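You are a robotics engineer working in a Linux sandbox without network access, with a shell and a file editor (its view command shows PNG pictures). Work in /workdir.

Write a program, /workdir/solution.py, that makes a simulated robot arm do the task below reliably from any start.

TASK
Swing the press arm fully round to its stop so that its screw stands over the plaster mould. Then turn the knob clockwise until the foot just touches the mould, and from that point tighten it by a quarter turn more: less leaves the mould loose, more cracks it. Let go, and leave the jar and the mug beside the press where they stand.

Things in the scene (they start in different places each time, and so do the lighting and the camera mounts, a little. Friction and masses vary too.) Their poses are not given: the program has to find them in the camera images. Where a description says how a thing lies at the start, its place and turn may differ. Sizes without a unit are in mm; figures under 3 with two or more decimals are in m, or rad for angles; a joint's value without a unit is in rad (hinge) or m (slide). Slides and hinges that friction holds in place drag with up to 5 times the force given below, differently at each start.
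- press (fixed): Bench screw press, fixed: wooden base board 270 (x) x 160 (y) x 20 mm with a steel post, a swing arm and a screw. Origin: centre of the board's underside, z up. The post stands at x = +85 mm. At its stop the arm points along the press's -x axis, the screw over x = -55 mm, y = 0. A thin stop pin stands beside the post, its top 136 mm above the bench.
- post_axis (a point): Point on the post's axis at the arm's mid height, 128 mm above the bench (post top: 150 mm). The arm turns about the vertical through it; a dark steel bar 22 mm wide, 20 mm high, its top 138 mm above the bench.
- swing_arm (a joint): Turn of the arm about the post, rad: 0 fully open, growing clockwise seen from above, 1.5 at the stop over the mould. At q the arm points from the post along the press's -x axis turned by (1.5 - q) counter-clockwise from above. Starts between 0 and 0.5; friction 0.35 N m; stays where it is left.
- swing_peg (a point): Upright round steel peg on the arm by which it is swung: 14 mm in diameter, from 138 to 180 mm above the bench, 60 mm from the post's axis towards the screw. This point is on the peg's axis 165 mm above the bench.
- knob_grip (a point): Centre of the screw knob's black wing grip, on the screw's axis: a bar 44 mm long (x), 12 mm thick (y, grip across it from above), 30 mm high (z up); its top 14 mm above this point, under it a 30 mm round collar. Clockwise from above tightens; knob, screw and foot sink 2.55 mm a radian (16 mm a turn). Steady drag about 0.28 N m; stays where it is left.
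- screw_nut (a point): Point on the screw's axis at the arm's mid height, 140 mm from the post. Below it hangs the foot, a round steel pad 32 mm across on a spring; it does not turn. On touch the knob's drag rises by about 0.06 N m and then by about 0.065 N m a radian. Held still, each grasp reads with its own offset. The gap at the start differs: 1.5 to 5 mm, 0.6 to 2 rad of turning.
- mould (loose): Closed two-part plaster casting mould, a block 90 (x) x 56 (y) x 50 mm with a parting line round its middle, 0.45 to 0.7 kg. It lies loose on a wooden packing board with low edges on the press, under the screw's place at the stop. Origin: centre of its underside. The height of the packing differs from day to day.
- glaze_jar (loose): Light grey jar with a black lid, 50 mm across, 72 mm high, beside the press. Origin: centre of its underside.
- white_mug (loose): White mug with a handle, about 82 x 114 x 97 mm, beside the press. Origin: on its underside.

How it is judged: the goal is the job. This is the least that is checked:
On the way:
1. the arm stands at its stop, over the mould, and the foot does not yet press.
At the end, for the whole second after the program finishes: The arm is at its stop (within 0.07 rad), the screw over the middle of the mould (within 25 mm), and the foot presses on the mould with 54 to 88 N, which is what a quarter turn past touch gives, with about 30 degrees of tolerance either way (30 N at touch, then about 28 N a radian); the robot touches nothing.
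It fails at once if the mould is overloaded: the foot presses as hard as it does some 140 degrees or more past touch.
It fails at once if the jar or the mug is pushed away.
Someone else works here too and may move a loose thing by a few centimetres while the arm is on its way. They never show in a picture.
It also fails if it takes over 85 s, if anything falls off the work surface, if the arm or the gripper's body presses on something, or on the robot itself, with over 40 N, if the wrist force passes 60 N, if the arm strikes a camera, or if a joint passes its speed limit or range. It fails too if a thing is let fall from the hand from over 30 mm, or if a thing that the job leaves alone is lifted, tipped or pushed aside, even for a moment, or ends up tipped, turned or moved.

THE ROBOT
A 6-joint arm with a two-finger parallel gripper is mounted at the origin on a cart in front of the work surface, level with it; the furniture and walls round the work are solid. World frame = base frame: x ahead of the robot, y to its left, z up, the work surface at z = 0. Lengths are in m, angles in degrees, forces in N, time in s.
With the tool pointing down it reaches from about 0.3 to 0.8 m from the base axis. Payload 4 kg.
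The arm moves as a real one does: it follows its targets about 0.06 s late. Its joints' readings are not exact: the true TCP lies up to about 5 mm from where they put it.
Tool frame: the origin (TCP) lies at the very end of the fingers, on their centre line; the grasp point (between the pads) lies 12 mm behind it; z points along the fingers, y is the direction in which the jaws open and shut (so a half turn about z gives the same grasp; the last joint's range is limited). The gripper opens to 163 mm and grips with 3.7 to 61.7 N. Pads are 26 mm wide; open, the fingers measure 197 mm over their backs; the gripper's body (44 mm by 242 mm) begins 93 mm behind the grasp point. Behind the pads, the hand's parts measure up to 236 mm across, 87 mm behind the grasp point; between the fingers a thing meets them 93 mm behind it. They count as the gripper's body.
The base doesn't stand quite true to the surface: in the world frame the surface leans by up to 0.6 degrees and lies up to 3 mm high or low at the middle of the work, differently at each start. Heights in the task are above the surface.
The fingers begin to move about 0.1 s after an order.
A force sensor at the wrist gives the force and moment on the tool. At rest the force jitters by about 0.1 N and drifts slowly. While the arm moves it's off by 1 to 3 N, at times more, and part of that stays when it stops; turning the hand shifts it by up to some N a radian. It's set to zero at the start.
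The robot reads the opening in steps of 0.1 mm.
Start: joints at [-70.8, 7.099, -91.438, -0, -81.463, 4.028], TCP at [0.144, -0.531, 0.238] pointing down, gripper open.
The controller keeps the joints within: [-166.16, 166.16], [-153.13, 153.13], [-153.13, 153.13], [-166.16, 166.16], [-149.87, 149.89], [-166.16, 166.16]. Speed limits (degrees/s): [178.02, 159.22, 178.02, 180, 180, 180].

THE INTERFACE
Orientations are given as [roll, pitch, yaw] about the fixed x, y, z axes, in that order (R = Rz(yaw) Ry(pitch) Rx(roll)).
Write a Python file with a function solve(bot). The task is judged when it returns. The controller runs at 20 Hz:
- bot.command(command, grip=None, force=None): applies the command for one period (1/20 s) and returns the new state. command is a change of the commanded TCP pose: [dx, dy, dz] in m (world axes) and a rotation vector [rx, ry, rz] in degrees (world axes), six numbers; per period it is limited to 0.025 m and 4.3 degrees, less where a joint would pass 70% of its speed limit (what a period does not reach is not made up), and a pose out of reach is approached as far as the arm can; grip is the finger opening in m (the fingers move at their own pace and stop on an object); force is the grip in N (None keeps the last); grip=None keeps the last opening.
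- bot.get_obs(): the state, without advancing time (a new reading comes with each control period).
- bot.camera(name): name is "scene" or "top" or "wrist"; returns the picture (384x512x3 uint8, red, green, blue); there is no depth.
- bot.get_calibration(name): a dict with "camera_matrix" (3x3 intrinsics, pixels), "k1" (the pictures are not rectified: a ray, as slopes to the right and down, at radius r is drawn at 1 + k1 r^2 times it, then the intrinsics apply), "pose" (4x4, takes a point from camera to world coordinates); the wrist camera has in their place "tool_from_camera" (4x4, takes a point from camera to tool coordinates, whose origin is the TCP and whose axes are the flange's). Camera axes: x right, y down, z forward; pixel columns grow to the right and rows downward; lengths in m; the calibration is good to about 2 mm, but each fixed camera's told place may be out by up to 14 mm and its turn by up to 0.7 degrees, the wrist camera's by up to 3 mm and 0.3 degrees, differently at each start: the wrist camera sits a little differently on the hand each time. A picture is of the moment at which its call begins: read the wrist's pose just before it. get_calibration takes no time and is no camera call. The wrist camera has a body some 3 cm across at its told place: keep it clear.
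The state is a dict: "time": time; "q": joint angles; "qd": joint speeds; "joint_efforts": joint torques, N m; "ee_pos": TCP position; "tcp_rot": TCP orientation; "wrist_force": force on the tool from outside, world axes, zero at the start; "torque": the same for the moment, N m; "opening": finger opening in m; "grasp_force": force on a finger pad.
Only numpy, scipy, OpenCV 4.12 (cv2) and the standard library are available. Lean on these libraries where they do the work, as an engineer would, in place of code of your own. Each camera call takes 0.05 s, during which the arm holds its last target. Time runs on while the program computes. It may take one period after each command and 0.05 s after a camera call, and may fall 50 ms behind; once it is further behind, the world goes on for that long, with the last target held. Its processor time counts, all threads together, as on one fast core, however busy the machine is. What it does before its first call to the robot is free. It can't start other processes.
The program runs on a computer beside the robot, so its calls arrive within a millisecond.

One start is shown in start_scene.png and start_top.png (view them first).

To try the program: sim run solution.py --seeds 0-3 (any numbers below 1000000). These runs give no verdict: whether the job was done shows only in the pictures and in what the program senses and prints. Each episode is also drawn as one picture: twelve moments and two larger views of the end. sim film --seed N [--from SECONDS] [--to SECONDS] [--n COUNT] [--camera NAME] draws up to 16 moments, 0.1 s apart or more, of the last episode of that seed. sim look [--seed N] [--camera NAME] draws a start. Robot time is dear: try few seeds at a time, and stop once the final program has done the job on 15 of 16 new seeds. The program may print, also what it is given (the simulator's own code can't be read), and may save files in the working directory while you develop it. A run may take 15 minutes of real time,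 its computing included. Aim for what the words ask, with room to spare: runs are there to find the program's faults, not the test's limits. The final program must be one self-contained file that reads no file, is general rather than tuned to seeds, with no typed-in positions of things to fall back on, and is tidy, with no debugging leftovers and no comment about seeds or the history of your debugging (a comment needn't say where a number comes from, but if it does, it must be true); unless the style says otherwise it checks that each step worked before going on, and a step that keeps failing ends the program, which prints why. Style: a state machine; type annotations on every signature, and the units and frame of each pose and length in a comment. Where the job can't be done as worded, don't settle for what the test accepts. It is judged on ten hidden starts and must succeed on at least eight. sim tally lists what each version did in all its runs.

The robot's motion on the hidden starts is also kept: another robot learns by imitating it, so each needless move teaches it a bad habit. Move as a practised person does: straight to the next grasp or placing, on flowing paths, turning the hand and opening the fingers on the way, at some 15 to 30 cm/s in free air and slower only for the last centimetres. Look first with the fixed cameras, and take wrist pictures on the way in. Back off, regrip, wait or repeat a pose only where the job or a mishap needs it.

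View /workdir/start_scene.png

View /workdir/start_top.png

```bash
cd /workdir; ls -la; sim --help; nproc; python3 -V
```

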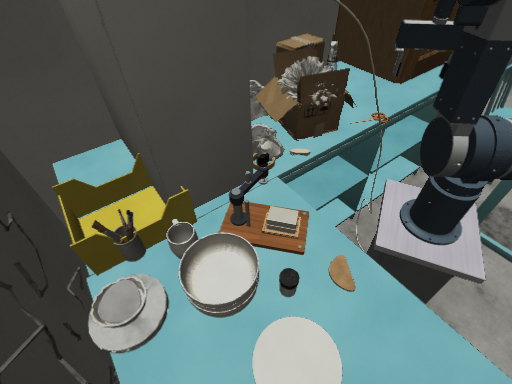

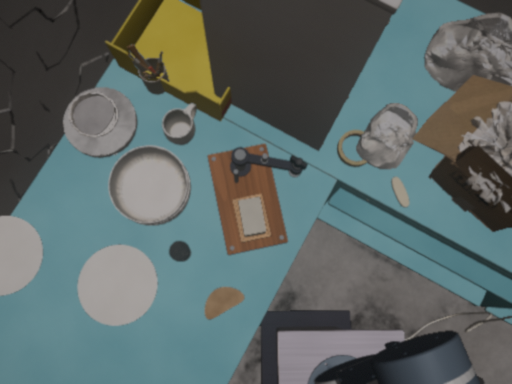

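```text
total 456
drwxr-xr-x  3 agent agent   4096 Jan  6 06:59 .
drwxr-xr-x 23 root  root    4096 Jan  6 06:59 ..
drwxr-xr-x  2 agent agent   4096 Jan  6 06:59 pics
-rw-r--r--  1 agent agent 240491 Jan  1  1970 start_scene.png
-rw-r--r--  1 agent agent 212150 Jan  1  1970 start_top.png
usage: sim [-h] {run,look,film,tally} ...

positional arguments:
  {run,look,film,tally}

options:
  -h, --help            show this help message and exit
4
Python 3.13.15
```

```bash
cd /workdir; for c in run look film tally; do sim $c --help; done; ls pics; for s in 1 2 3; do sim look --seed $s; done; sim look --seed 1 --camera wrist; ls pics
```

```text
usage: sim run [-h] [--seeds SEEDS] [--film] program

positional arguments:
  program

options:
  -h, --help     show this help message and exit
  --seeds SEEDS
  --film
usage: sim look [-h] [--seed SEED] [--camera CAMERA]

options:
  -h, --help       show this help message and exit
  --seed SEED
  --camera CAMERA
usage: sim film [-h] [--seed SEED] [--from START] [--to STOP] [--n N]
                [--camera CAMERA]

options:
  -h, --help       show this help message and exit
  --seed SEED
  --from START
  --to STOP
  --n N
  --camera CAMERA
usage: sim tally [-h] [program]

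positional arguments:
  program

options:
  -h, --help  show this help message and exit
picture: /workdir/pics/look_1.png
picture: /workdir/pics/look_2.png
picture: /workdir/pics/look_3.png
picture: /workdir/pics/look_4.png
look_1.png
look_2.png
look_3.png
look_4.png
```

View /workdir/pics/look_1.png

View /workdir/pics/look_2.png

View /workdir/pics/look_3.png

View /workdir/pics/look_4.png

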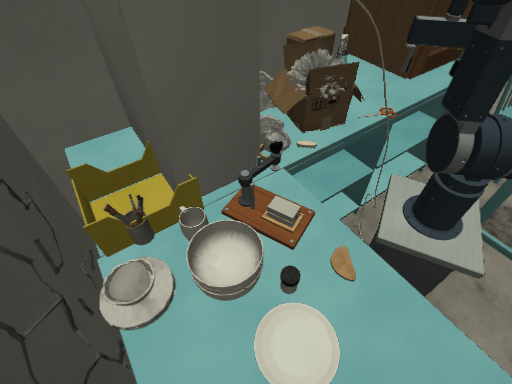

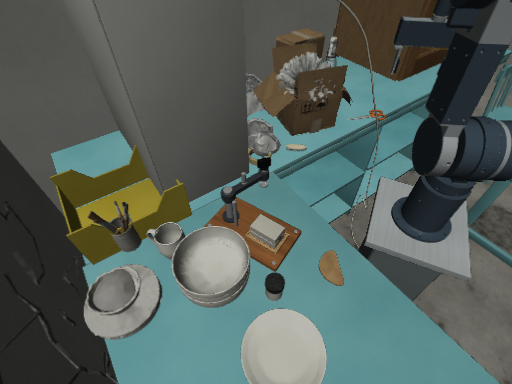

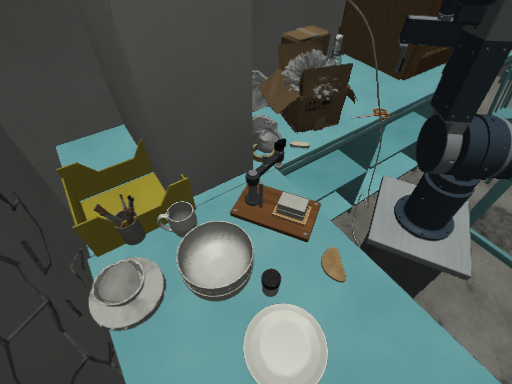

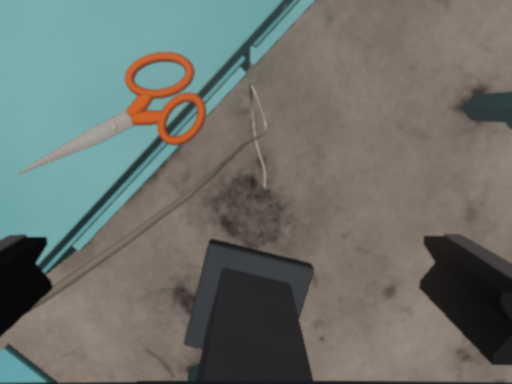

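```bash
cd /workdir; mkdir -p d; cat > dump.py <<'E'
import numpy as np, pickle, time, os
def solve(bot):
    o=bot.get_obs()
    d={'obs':o}
    for n in ('scene','top','wrist'):
        d[n]=bot.camera(n); d[n+'_cal']=bot.get_calibration(n)
    d['top2']=bot.camera('top')
    k=len([f for f in os.listdir('d') if f.startswith('s')])
    pickle.dump(d,open(f'd/s{int(abs(d["top_cal"]["pose"][0][3])*1e6)}.pkl','wb'))
    np.set_printoptions(precision=4,suppress=True)
    print(o)
    for n in ('scene','top','wrist'): print(n,d[n+'_cal'])
E
sim run dump.py --seeds 0-1; ls -la d pics
```

```text
seed 0: ran (1.5 s)
  peaks (forces smoothed over 0.04 s; joint_speed as a share of its limit): {'wrist_N': 0.03, 'joint_speed': 0.0}
  printed:
    {'time': 0.0, 'q': array([-70.8006,   7.1243, -91.5036,   0.0029, -81.4633,   4.0272]), 'qd': array([ 0.0277, -0.0284, -0.0376, -0.0409, -0.1691, -0.0124]), 'joint_efforts': array([ -0.0429, -28.412 ,  23.5564,  -0.9036,   0.0101,   0.0203]), 'ee_pos': array([ 0.1438, -0.5303,  0.2377]), 'tcp_rot': array([179.9964,   0.0912, -74.8282]), 'wrist_force': array([0., 0., 0.]), 'torque': array([-0.    , -0.0005,  0.0003]), 'grasp_force': 0.0, 'opening': 0.163308}
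    scene {'camera_matrix': array([[278.858 ,   0.    , 260.6962],
           [  0.    , 278.858 , 190.5041],
           [  0.    ,   0.    ,   1.    ]]), 'k1': -0.006173757192771959, 'pose': array([[-0.9311, -0.2598,  0.2561,  0.2576],
           [-0.3644,  0.6947, -0.6202,  0.7247],
           [-0.0168, -0.6708, -0.7415,  0.7463],
           [ 0.    ,  0.    ,  0.    ,  1.    ]])}
    top {'camera_matrix': array([[540.2864,   0.    , 252.2892],
           [  0.    , 540.2864, 184.0181],
           [  0.    ,   0.    ,   1.    ]]), 'k1': 0.0638744644864157, 'pose': array([[-0.0031, -0.9855,  0.1697,  0.289 ],
           [-1.    ,  0.0037,  0.0033,  0.2334],
           [-0.0039, -0.1696, -0.9855,  1.4253],
           [ 0.    ,  0.    ,  0.    ,  1.    ]])}
    wrist {'camera_matrix': array([[415.7991,   0.    , 247.2696],
           [  0.    , 415.7991, 202.2364],
           [  0.    ,   0.    ,   1.    ]]), 'k1': 0.028064937750819356, 'tool_from_camera': array([[ 0.0023, -0.9736, -0.2283,  0.0662],
           [ 1.    ,  0.0021,  0.001 ,  0.0036],
           [-0.0005, -0.2283,  0.9736, -0.1734],
           [ 0.    ,  0.    ,  0.    ,  1.    ]])}
seed 1: ran (1.5 s)
  peaks (forces smoothed over 0.04 s; joint_speed as a share of its limit): {'wrist_N': 0.04, 'joint_speed': 0.0}
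  printed:
    {'time': 0.0, 'q': array([-70.8006,   7.1244, -91.4447,   0.0025, -81.4632,   4.028 ]), 'qd': array([-0.0162,  0.0095, -0.0438,  0.0052,  0.076 ,  0.0566]), 'joint_efforts': array([  0.2719, -37.1258,  30.3165,  -0.8716,   0.0609,   0.0473]), 'ee_pos': array([ 0.1439, -0.5307,  0.2382]), 'tcp_rot': array([-179.9998,    0.0323,  -74.829 ]), 'wrist_force': array([0., 0., 0.]), 'torque': array([0.0052, 0.0035, 0.002 ]), 'grasp_force': 0.0, 'opening': 0.163308}
    scene {'camera_matrix': array([[278.858 ,   0.    , 260.6962],
           [  0.    , 278.858 , 190.5041],
           [  0.    ,   0.    ,   1.    ]]), 'k1': -0.006173757192771959, 'pose': array([[-0.9028, -0.3202,  0.2872,  0.2832],
           [-0.4301,  0.6695, -0.6056,  0.75  ],
           [ 0.0016, -0.6703, -0.7421,  0.7371],
           [ 0.    ,  0.    ,  0.    ,  1.    ]])}
    top {'camera_matrix': array([[540.2864,   0.    , 252.2892],
           [  0.    , 540.2864, 184.0181],
           [  0.    ,   0.    ,   1.    ]]), 'k1': 0.0638744644864157, 'pose': array([[-0.0188, -0.9902,  0.1381,  0.2903],
           [-0.9998,  0.0187, -0.002 ,  0.2344],
           [-0.0007, -0.1381, -0.9904,  1.4133],
           [ 0.    ,  0.    ,  0.    ,  1.    ]])}
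    wrist {'camera_matrix': array([[415.7991,   0.    , 247.2696],
           [  0.    , 415.7991, 202.2364],
           [  0.    ,   0.    ,   1.    ]]), 'k1': 0.028064937750819356, 'tool_from_camera': array([[ 0.0023, -0.9736, -0.2283,  0.0662],
           [ 1.    ,  0.0021,  0.001 ,  0.0036],
           [-0.0005, -0.2283,  0.9736, -0.1734],
           [ 0.    ,  0.    ,  0.    ,  1.    ]])}
2 run
d:
total 4624
drwxr-xr-x 2 agent agent    4096 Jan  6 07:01 .
drwxr-xr-x 4 agent agent    4096 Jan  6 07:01 ..
-rw-r--r-- 1 agent agent 2361182 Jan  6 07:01 s288979.pkl
-rw-r--r-- 1 agent agent 2361182 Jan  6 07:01 s290308.pkl

pics:
total 920
drwxr-xr-x 2 agent agent   4096 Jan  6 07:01 .
drwxr-xr-x 4 agent agent   4096 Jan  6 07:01 ..
-rw-r--r-- 1 agent agent 236127 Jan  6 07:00 look_1.png
-rw-r--r-- 1 agent agent 242374 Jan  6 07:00 look_2.png
-rw-r--r-- 1 agent agent 238841 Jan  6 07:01 look_3.png
-rw-r--r-- 1 agent agent 207037 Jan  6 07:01 look_4.png
```

```bash
cd /workdir; sed -i '/print/d' dump.py; sed -i '/for n in (.scene.,.top.,.wrist.): /d' dump.py; sim run dump.py --seeds 2-13 | tail -3; cat > v.py <<'E'
import numpy as np,cv2,pickle,glob
fs=sorted(glob.glob('d/s*.pkl'))
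T=[];S=[]
for f in fs:
    d=pickle.load(open(f,'rb'))
    T.append(cv2.resize(d['top'][90:290,150:350],None,fx=2,fy=2,interpolation=cv2.INTER_CUBIC))
    S.append(cv2.resize(d['scene'][120:280,180:340],None,fx=2.5,fy=2.5,interpolation=cv2.INTER_CUBIC))
for n,L in(('T',T),('S',S)):
    while len(L)%4: L.append(0*L[0])
    cv2.imwrite(f'pics/{n}.png',np.vstack([np.hstack(L[i:i+4]) for i in range(0,len(L),4)])[:,:,::-1])
E
python3 v.py
```

View /workdir/pics/T.png

View /workdir/pics/S.png

```text
seed 13: ran (1.5 s)
  peaks (forces smoothed over 0.04 s; joint_speed as a share of its limit): {'wrist_N': 0.06, 'joint_speed': 0.0}
12 run
```

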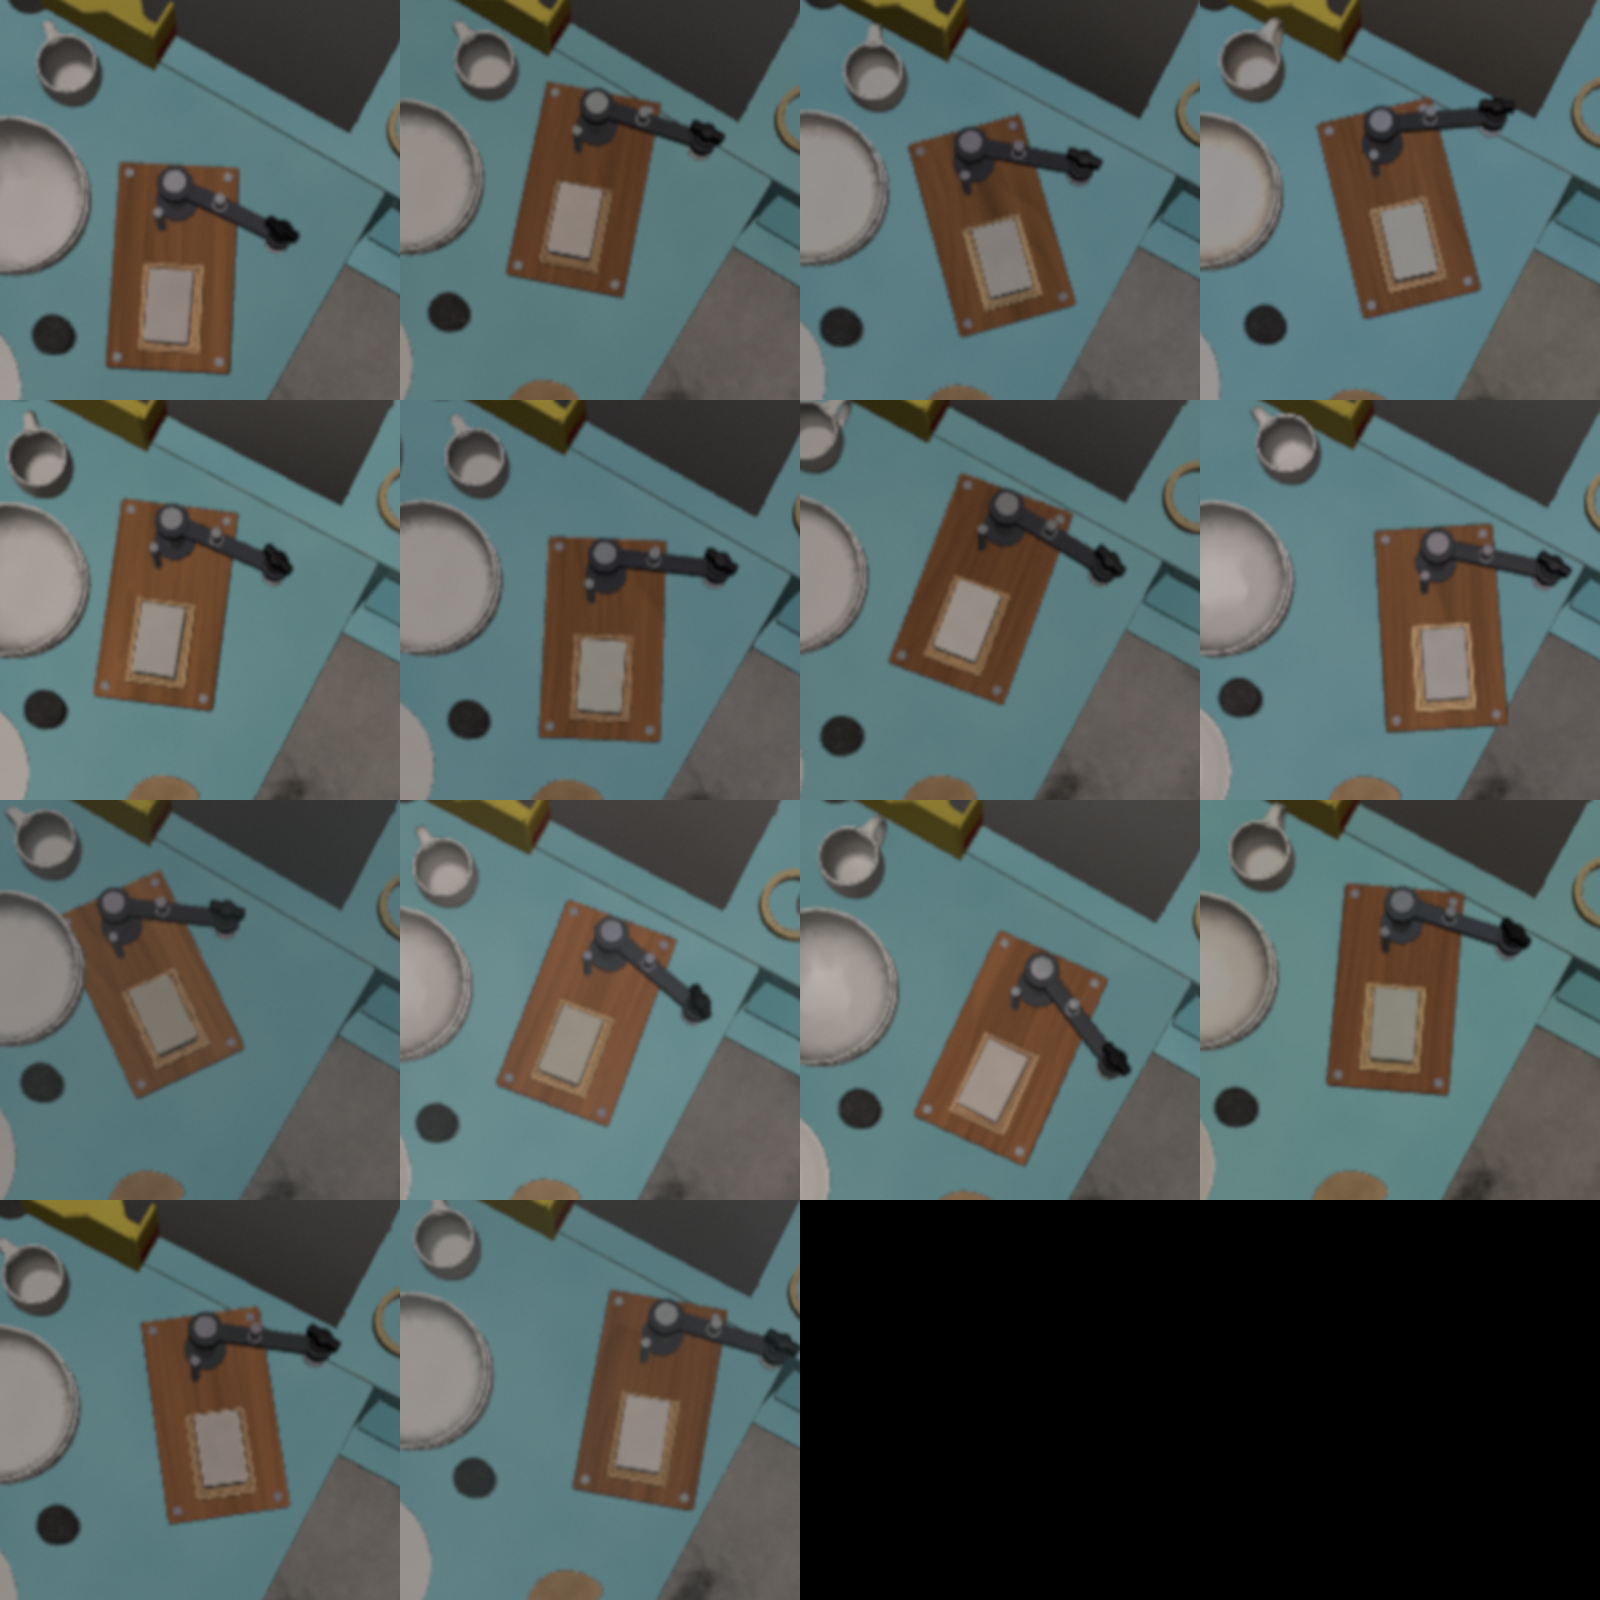

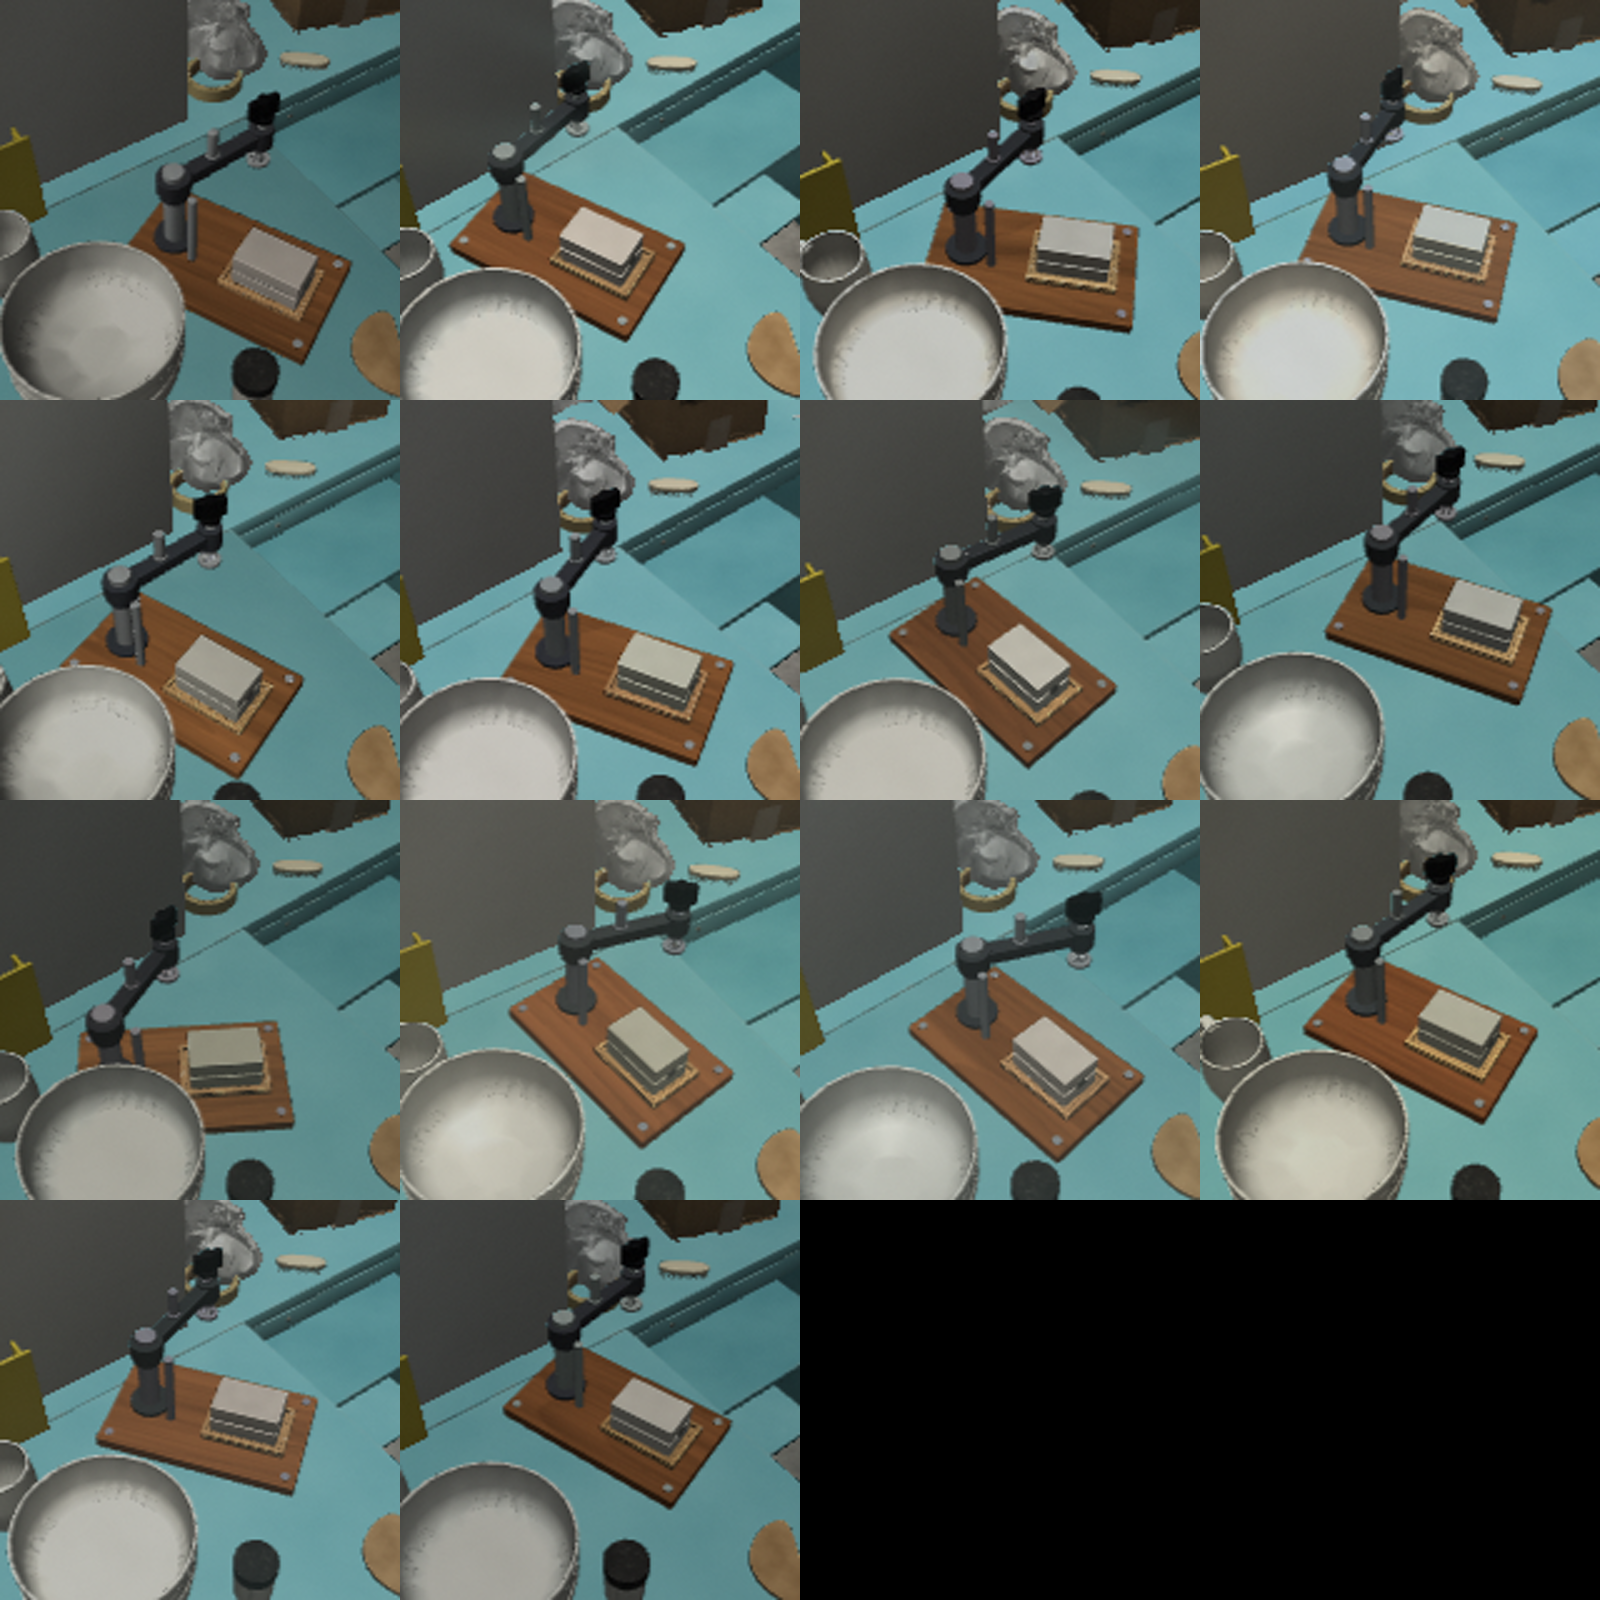

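```bash
cd /workdir; cat > u.py <<'E'
import numpy as np,cv2,pickle,glob
def proj(cal,P,T=None):
    T=np.array(cal['pose']) if T is None else T
    c=(P-T[:3,3])@T[:3,:3]; s=c[...,:2]/c[...,2:]
    s=s*(1+cal['k1']*(s**2).sum(-1,keepdims=True)); K=np.array(cal['camera_matrix'])
    return s*K[0,0]+K[:2,2]
def ortho(img,cal,z,x0,x1,y0,y1,r,T=None):
    xs=np.arange(x1,x0,-r); ys=np.arange(y1,y0,-r)
    X,Y=np.meshgrid(xs,ys,indexing='ij'); P=np.stack([X,Y,0*X+z],-1)
    uv=proj(cal,P,T).astype(np.float32)
    o=cv2.remap(img,uv[...,0],uv[...,1],cv2.INTER_CUBIC)
    for x in np.arange(-1,1.5,.1):
        i=int((x1-x)/r); cv2.line(o,(0,i),(5000,i),(255,255,0),1); cv2.putText(o,f'{x:.1f}',(0,i),0,.5,(255,0,0))
        i=int((y1-x)/r); cv2.line(o,(i,0),(i,5000),(255,255,0),1); cv2.putText(o,f'{x:.1f}',(i,14),0,.5,(255,0,0))
    return o
E
python3 -c "
from u import *
d=pickle.load(open('d/s288979.pkl','rb'))
a=ortho(d['top'],d['top_cal'],0,-0.1,1.1,-.6,.7,.0015);b=ortho(d['scene'],d['scene_cal'],0,-0.1,1.1,-.6,.7,.0015)
cv2.imwrite('pics/o.png',np.hstack([a,b])[:,:,::-1])
cv2.imwrite('pics/sc.png',cv2.resize(d['scene'],None,fx=3,fy=3,interpolation=cv2.INTER_CUBIC)[:,:,::-1])"
```

View /workdir/pics/o.png

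View /workdir/pics/sc.png

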